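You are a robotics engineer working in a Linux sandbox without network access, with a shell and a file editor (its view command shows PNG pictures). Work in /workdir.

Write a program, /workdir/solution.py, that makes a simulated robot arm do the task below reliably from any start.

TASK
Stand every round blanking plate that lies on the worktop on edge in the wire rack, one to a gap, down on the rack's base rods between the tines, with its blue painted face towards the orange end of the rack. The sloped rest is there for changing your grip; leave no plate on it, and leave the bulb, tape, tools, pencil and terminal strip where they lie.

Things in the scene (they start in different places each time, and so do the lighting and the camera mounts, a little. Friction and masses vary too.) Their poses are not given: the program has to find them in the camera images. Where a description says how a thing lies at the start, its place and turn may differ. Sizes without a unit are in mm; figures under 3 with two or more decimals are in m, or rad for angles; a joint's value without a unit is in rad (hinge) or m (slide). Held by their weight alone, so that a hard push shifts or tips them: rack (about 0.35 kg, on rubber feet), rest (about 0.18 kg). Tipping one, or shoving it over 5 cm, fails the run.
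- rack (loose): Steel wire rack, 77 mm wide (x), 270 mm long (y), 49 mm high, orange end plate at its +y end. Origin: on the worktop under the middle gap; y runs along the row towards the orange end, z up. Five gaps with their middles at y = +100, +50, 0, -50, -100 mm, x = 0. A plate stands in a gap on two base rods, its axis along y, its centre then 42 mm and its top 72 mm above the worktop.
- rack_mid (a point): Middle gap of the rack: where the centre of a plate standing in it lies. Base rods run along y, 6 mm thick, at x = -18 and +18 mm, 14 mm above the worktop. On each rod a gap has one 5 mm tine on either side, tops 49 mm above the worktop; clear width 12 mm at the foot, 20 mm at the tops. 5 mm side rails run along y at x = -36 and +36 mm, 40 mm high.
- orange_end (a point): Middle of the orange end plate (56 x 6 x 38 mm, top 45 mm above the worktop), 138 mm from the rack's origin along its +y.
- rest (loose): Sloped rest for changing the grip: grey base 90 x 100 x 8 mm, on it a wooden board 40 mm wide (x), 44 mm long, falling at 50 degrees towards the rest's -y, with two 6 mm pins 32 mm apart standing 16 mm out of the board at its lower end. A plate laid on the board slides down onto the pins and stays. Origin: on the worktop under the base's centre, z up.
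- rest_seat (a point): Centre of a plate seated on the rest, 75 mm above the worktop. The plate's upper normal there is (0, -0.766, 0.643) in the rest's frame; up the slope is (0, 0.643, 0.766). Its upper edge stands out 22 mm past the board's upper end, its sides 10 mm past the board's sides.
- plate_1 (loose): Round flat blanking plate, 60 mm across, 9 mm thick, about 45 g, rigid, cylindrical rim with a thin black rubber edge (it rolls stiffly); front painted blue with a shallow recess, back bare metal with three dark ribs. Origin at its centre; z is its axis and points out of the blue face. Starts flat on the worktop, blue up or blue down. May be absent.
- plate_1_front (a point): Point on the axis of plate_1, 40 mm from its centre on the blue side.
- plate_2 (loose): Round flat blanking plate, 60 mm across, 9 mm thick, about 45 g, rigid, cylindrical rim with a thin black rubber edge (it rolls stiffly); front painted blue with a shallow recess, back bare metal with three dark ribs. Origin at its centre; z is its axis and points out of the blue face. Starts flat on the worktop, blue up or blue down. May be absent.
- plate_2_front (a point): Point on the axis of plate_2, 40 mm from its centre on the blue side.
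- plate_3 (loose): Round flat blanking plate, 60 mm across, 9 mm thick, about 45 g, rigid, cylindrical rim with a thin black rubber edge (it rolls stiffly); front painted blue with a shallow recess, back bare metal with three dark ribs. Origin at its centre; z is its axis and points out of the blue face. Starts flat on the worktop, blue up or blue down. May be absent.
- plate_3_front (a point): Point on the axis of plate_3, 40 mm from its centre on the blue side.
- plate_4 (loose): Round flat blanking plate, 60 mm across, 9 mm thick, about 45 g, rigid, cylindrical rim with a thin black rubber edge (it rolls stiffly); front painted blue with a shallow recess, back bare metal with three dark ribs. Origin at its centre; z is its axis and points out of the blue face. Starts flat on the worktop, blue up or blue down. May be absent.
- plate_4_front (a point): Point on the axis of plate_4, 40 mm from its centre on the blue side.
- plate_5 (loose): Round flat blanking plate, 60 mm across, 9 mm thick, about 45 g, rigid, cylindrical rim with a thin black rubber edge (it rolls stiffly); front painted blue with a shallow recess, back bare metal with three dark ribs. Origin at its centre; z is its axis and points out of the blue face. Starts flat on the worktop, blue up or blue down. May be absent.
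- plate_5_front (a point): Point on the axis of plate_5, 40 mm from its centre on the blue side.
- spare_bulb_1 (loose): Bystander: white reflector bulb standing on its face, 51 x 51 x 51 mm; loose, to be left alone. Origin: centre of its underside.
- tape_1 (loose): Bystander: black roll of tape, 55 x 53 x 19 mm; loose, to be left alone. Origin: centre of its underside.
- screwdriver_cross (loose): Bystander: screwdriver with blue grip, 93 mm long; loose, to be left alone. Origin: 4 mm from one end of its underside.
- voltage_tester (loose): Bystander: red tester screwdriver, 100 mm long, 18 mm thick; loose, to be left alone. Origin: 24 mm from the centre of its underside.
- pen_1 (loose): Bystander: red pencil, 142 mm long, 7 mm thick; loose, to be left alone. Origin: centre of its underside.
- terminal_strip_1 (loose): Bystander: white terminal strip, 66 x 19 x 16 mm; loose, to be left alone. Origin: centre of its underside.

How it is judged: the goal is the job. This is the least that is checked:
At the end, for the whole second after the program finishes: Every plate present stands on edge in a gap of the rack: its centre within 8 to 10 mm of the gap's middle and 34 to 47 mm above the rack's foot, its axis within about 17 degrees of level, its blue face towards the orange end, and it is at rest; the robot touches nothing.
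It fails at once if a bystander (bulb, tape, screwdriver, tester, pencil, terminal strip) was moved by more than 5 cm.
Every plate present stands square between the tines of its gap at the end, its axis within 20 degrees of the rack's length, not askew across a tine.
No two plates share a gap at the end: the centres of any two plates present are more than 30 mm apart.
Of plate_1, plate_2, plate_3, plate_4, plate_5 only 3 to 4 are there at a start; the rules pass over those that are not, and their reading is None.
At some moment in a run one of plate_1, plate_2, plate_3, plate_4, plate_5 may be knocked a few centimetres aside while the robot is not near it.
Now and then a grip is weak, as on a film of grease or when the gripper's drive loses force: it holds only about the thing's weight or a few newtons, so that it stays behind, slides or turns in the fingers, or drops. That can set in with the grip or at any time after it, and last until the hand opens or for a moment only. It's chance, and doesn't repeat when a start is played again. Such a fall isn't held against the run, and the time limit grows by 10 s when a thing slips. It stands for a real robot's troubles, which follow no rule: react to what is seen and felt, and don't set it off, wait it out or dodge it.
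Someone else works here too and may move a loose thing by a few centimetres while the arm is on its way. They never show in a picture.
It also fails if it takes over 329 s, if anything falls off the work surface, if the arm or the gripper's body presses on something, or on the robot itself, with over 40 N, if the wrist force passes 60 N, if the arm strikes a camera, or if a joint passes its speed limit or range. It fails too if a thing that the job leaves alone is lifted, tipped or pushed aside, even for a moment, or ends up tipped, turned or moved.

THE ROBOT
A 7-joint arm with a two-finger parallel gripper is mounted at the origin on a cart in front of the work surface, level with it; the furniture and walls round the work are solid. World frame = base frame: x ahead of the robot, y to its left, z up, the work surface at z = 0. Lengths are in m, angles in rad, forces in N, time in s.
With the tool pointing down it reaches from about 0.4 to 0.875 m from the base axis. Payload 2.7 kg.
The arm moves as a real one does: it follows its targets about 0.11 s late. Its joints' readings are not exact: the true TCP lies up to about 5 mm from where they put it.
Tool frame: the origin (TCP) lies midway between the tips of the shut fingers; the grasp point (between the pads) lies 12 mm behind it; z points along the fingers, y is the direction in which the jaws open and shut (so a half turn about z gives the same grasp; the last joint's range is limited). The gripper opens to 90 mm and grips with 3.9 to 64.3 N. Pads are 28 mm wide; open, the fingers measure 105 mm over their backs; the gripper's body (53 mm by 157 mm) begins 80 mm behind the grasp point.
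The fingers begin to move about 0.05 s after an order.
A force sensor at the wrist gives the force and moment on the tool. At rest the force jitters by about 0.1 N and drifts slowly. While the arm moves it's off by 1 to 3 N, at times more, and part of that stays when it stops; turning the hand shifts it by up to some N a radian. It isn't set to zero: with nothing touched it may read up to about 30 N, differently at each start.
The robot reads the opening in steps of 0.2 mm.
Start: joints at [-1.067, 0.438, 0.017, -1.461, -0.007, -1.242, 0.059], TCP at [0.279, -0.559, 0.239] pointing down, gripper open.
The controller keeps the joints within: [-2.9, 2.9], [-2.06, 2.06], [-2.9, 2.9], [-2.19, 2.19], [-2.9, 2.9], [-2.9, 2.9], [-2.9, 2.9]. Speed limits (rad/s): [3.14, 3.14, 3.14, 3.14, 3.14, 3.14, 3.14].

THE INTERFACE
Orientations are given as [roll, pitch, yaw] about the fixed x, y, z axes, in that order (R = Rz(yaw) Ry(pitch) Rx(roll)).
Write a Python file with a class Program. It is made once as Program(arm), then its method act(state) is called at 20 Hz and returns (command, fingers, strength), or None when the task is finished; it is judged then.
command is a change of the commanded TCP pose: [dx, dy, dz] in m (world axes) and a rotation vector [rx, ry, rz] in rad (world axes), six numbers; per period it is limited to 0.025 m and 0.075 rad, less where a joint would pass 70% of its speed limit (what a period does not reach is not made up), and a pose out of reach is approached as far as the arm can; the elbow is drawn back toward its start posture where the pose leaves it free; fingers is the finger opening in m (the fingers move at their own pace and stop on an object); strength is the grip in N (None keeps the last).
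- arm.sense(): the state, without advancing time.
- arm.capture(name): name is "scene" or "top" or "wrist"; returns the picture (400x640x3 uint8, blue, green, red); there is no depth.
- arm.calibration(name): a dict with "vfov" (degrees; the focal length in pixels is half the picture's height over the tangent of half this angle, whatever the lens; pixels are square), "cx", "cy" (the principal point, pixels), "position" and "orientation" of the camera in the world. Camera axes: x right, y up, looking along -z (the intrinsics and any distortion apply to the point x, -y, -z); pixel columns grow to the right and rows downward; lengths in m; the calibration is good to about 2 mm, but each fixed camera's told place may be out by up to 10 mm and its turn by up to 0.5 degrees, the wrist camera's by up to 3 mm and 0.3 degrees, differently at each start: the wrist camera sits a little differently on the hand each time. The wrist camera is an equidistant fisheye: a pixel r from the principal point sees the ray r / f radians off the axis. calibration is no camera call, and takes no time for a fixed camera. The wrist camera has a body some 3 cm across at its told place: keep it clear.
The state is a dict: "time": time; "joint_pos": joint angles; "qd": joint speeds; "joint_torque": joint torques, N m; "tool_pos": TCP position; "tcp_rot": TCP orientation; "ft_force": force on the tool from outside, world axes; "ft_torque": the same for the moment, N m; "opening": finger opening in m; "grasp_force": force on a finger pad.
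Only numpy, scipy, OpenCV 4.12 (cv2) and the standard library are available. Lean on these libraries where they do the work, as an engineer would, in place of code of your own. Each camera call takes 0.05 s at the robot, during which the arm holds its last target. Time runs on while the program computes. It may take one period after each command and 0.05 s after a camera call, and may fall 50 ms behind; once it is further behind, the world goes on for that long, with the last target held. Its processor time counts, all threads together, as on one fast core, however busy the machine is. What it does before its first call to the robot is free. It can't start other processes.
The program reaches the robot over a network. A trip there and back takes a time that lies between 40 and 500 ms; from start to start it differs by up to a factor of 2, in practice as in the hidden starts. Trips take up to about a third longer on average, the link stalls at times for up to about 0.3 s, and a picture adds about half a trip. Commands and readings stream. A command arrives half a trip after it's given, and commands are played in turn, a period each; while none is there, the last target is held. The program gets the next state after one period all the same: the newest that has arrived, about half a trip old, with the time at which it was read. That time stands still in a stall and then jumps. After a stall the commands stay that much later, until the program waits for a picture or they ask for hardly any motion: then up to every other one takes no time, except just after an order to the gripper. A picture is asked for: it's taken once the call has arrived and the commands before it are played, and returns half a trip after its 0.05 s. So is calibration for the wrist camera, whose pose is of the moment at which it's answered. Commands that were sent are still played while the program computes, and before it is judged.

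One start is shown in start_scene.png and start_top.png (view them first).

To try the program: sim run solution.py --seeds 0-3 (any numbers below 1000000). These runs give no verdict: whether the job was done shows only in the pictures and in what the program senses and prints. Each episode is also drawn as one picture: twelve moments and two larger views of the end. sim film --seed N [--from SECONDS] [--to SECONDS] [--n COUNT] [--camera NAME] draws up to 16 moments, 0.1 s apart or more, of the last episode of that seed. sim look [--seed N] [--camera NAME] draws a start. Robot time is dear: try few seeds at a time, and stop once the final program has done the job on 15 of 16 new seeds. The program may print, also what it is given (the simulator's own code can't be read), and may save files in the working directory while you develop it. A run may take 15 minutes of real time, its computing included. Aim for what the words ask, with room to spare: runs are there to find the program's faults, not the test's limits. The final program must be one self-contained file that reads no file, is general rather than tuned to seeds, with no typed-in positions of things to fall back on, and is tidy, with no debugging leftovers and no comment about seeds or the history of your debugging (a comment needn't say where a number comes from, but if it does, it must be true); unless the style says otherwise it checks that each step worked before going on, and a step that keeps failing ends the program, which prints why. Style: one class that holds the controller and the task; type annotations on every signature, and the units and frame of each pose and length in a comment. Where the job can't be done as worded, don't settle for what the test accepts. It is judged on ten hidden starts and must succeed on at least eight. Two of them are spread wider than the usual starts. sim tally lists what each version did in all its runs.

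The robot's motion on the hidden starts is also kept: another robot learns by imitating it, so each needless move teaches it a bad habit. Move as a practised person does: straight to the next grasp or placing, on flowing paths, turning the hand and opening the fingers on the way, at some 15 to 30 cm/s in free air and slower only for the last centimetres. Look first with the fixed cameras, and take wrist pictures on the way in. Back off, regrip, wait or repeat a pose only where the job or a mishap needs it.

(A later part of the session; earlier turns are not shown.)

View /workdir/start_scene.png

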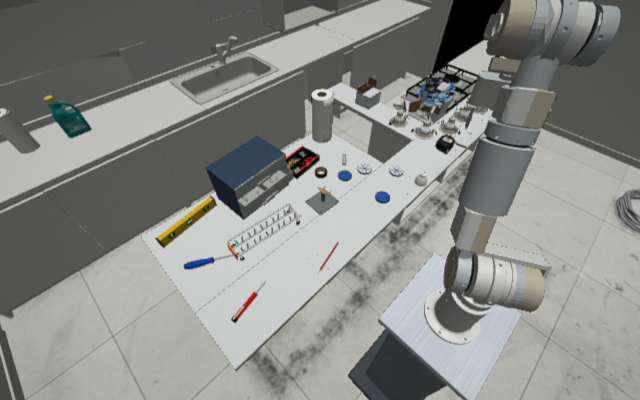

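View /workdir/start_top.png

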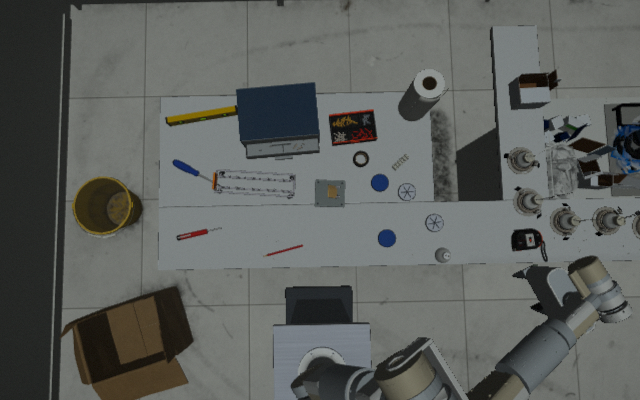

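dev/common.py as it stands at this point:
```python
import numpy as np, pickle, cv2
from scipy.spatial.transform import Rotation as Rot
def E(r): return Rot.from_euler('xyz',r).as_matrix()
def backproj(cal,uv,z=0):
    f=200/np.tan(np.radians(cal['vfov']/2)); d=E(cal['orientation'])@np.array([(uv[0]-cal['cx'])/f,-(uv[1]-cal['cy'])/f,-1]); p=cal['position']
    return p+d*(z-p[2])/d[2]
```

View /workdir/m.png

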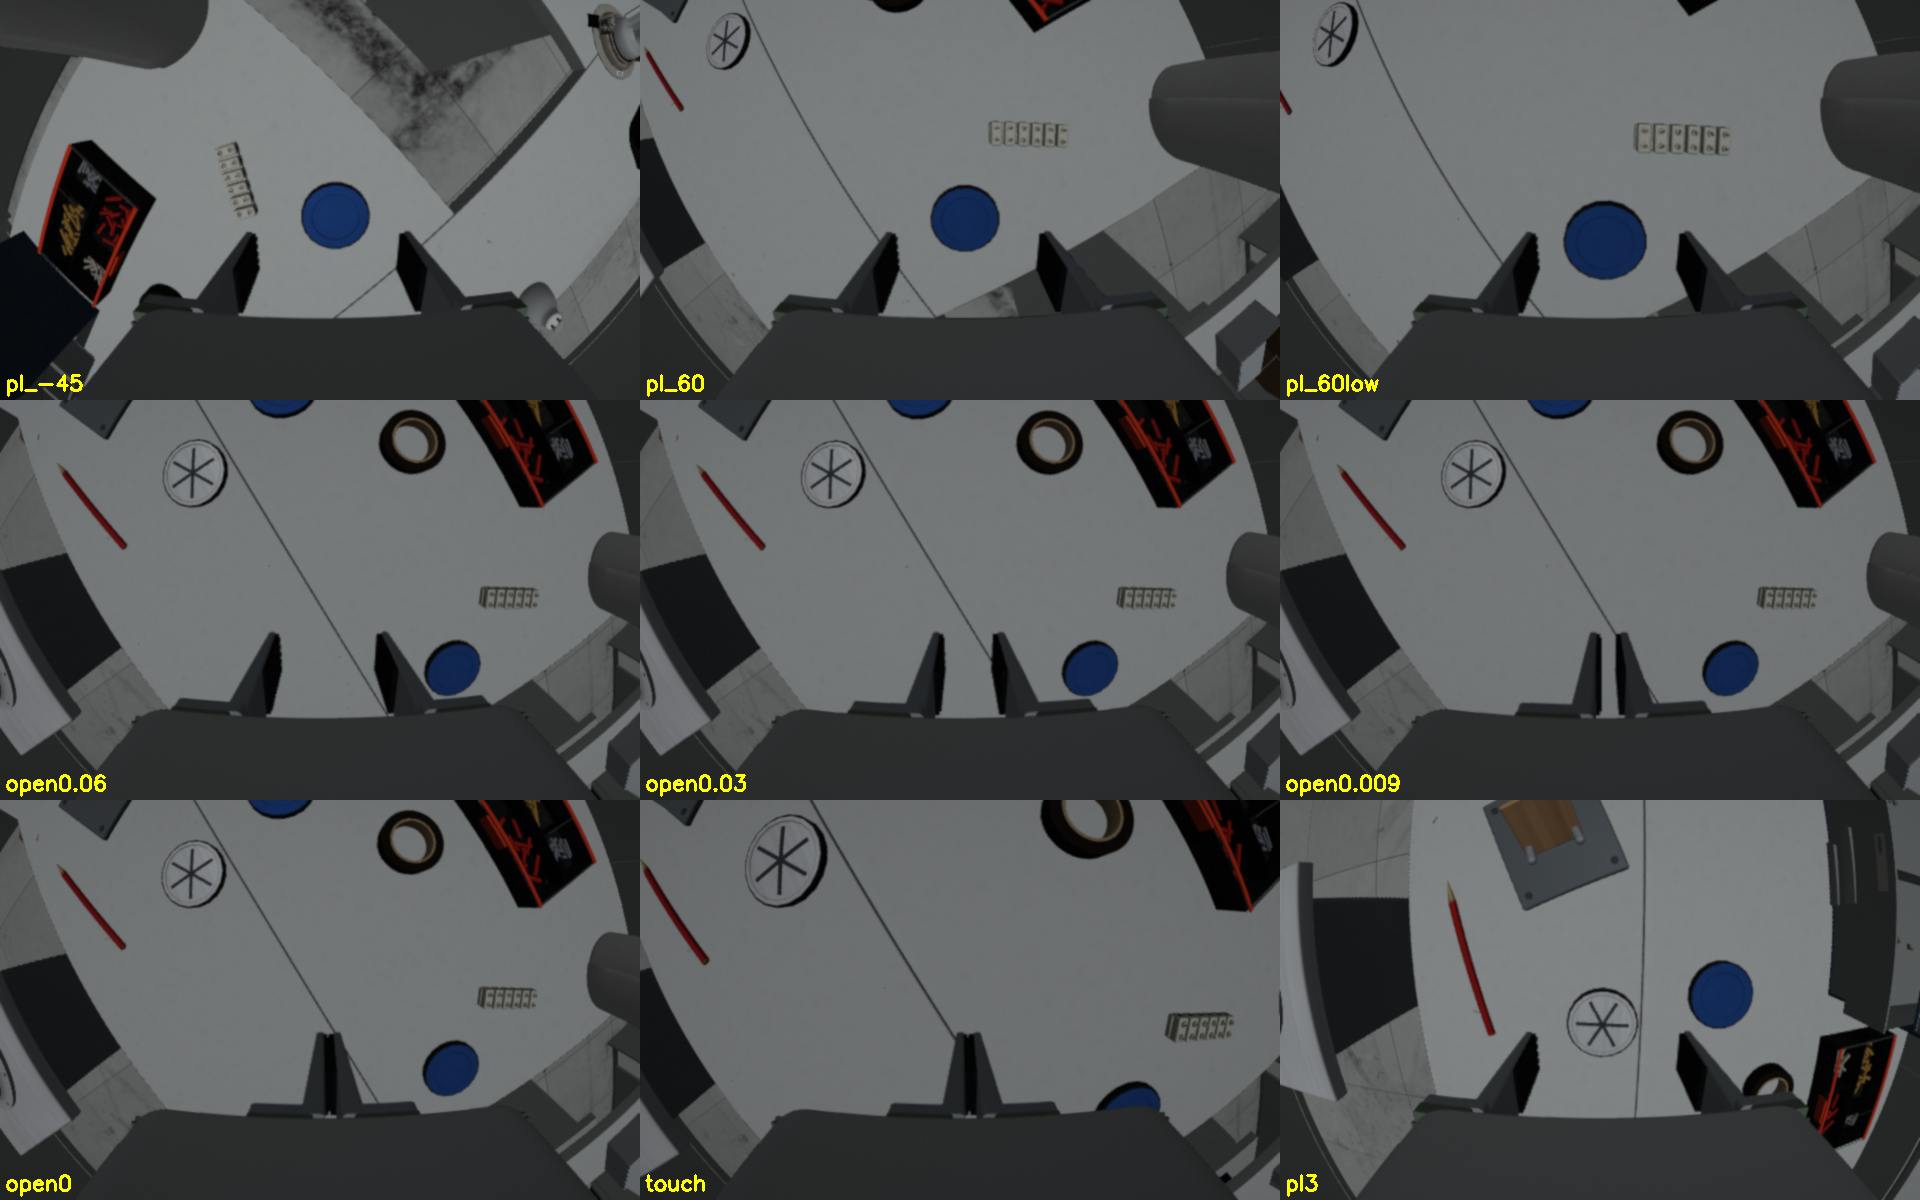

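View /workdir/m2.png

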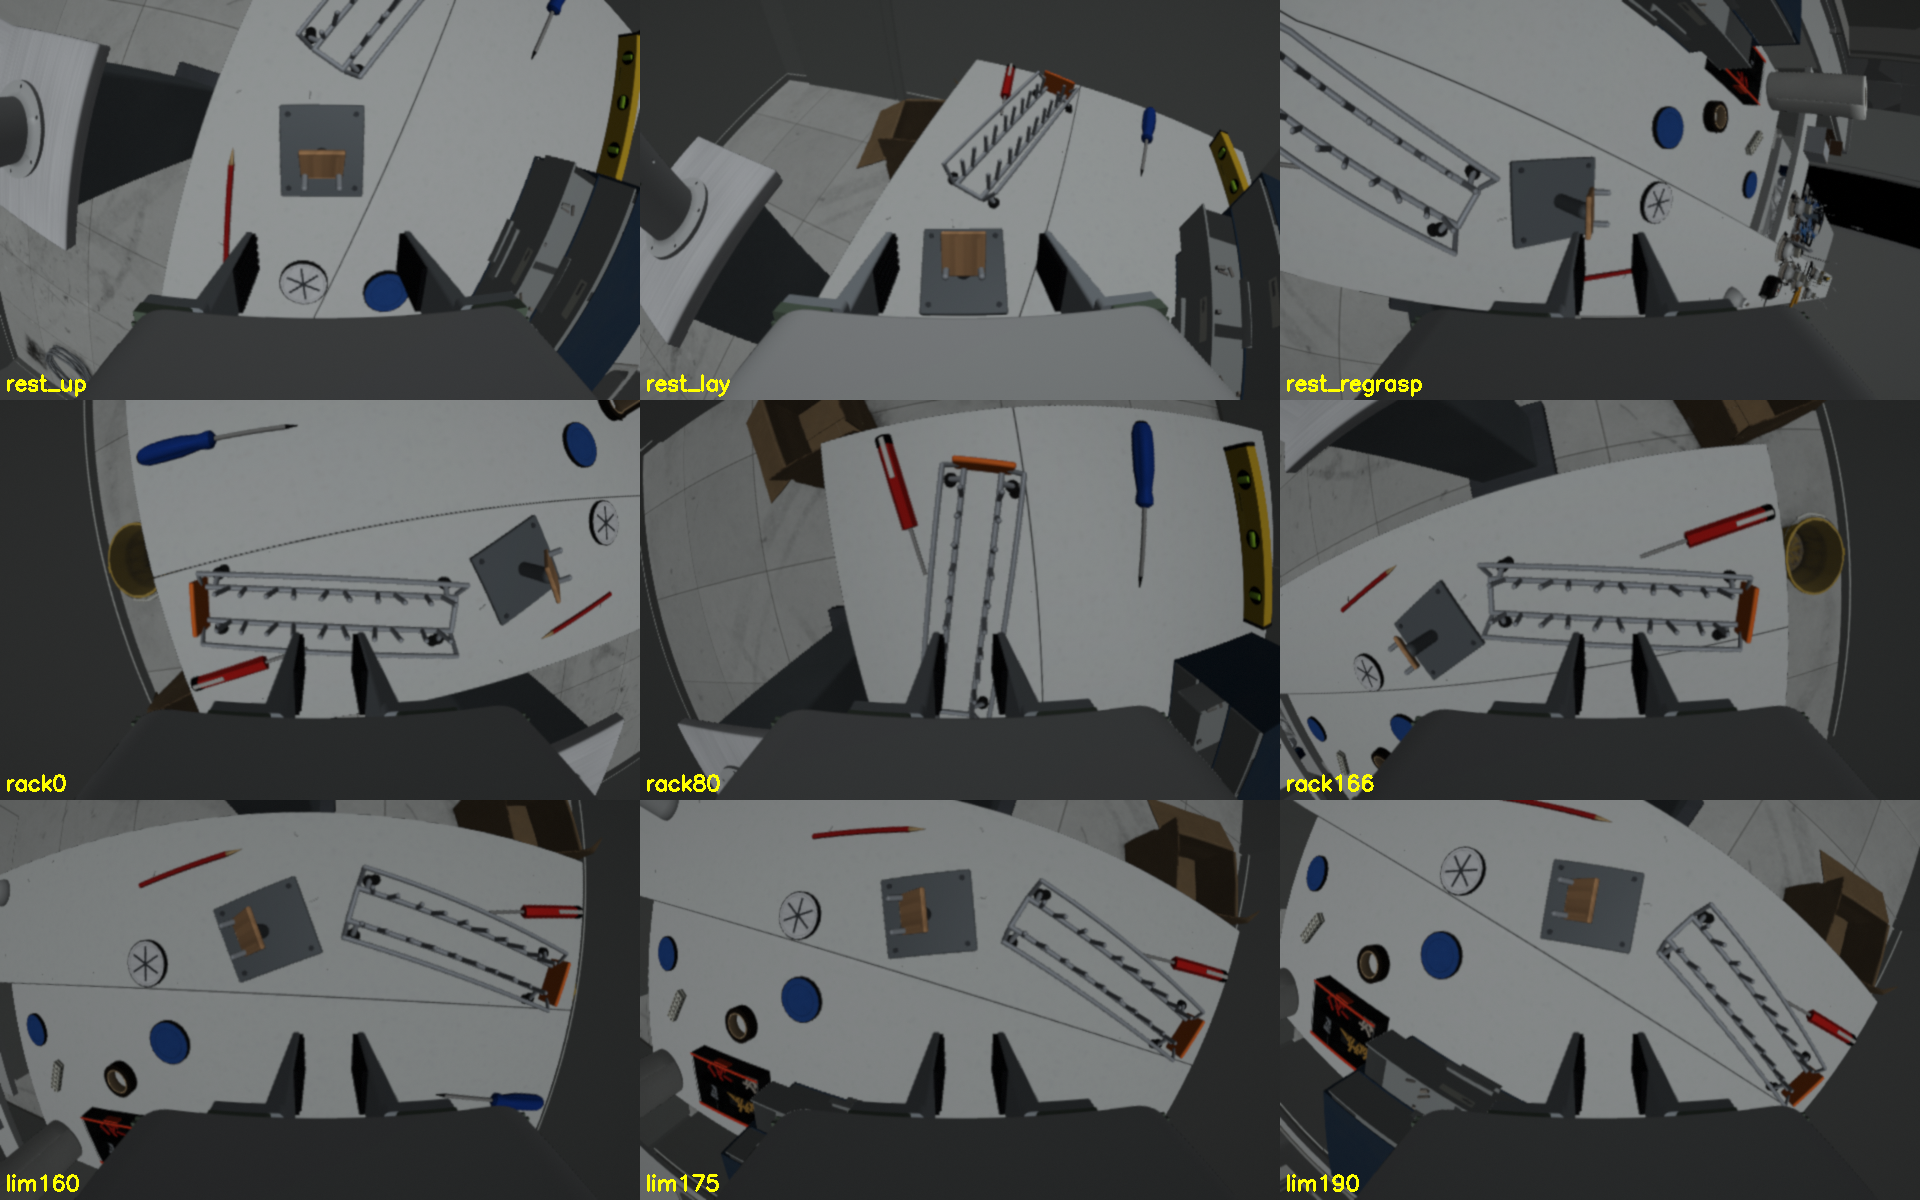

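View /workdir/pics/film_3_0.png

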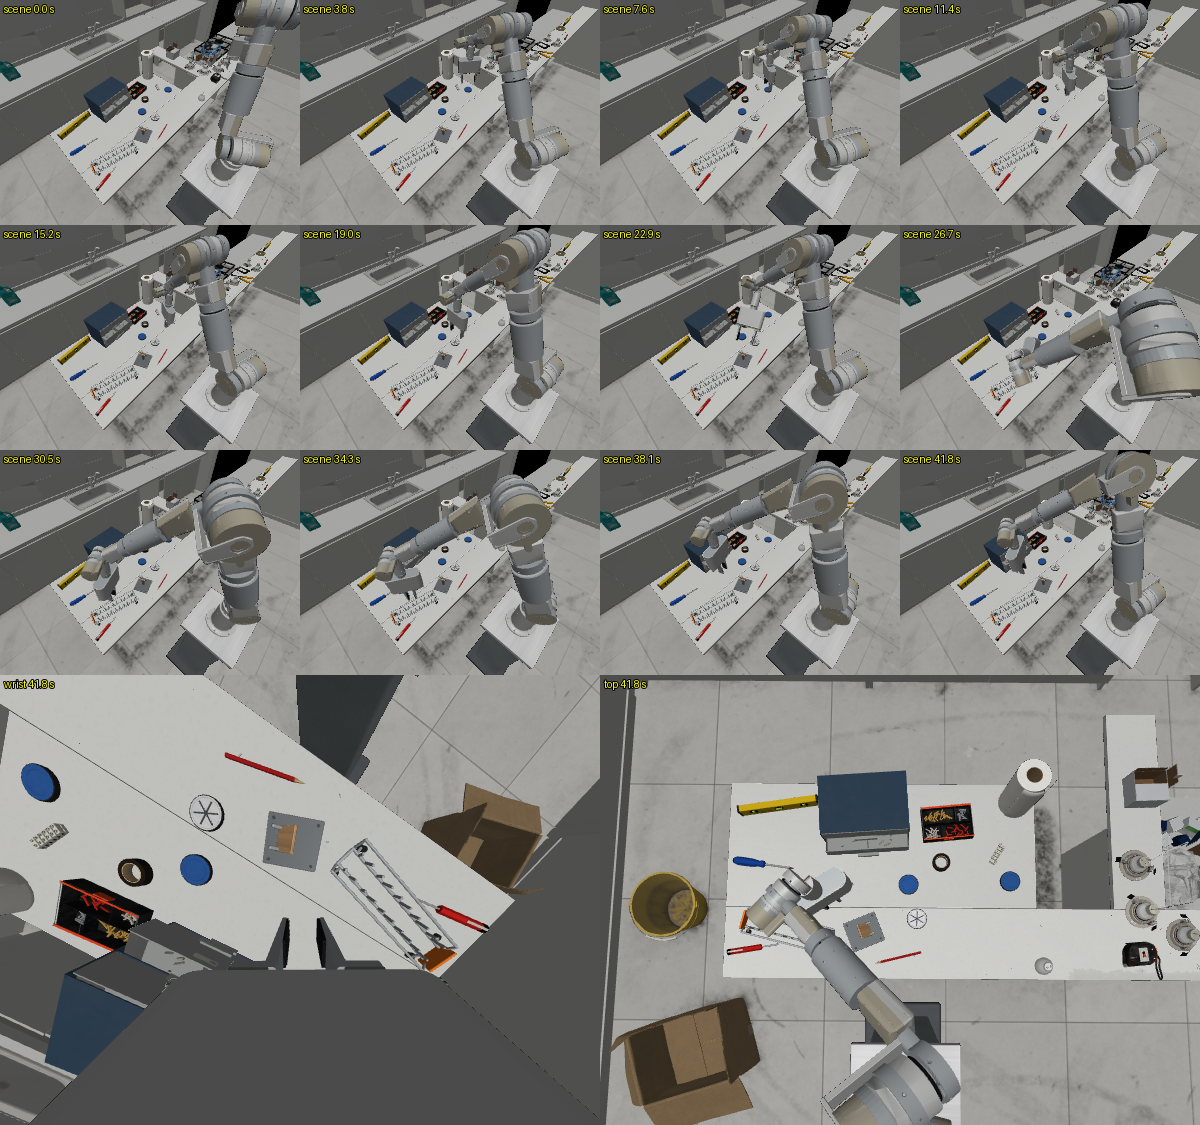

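```bash
cd /workdir; cat > dev/kin.py <<'E'
import sys; sys.path.insert(0,'dev')
from common import *
from scipy.optimize import least_squares
np.set_printoptions(precision=4,suppress=True,linewidth=200)
d=pickle.load(open('data/p1.pkl','rb'))
Q=np.array([l[0]['joint_pos'] for l in d['log']]);P=np.array([l[0]['tool_pos'] for l in d['log']]);RR=np.array([E(l[0]['tcp_rot']) for l in d['log']])
import itertools
def fk(Q,ax,off):
    R=np.tile(np.eye(3),(len(Q),1,1));p=np.zeros((len(Q),3))
    for i in range(7):
        p=p+R@off[i]; R=R@Rot.from_rotvec(np.outer(Q[:,i],ax[i])).as_matrix()
    return p+R@off[7],R
best=[]
for s in itertools.product([1,-1],repeat=5):
    ax=np.array([[0,0,1],[0,1,0],[0,0,s[0]],[0,s[1],0],[0,0,s[2]],[0,s[3],0],[0,0,s[4]]],float)
    p,R=fk(Q,ax,np.zeros((8,3)))
    D=Rot.from_matrix(R.transpose(0,2,1)@RR); m=D.mean(); best.append((np.abs((D*m.inv()).as_rotvec()).max(),s,m.as_matrix(),ax))
best.sort(key=lambda b:b[0]); print(best[0]); ax=best[0][3]
def un(x):
    o=np.zeros((8,3)); o[1]=[x[0],0,x[1]]; o[2]=[0,x[2],0]; o[3]=[x[3],0,x[4]]; o[4]=[x[5],x[6],0]; o[5]=[x[7],0,x[8]]; o[6]=[x[9],x[10],0]; o[7]=[x[11],x[12],x[13]]; return o
r=least_squares(lambda x:np.r_[(fk(Q,ax,un(x))[0]-P).ravel(),1e-4*x],np.zeros(14)); print(un(r.x),np.abs(r.fun).max())
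E
python3 dev/kin.py
```

```text
(np.float64(1.140501330737227e-15), (1, -1, 1, -1, 1), array([[-1., -0.,  0.],
       [ 0., -1., -0.],
       [ 0.,  0.,  1.]]), array([[ 0.,  0.,  1.],
       [ 0.,  1.,  0.],
       [ 0.,  0.,  1.],
       [ 0., -1.,  0.],
       [ 0.,  0.,  1.],
       [ 0., -1.,  0.],
       [ 0.,  0.,  1.]]))
[[ 0.      0.      0.    ]
 [-0.      0.      0.2588]
 [ 0.      0.0707  0.    ]
 [ 0.      0.      0.4993]
 [-0.     -0.0598  0.    ]
 [ 0.      0.      0.4342]
 [-0.     -0.0437  0.    ]
 [-0.     -0.      0.3317]] 4.9932999955795835e-05
```

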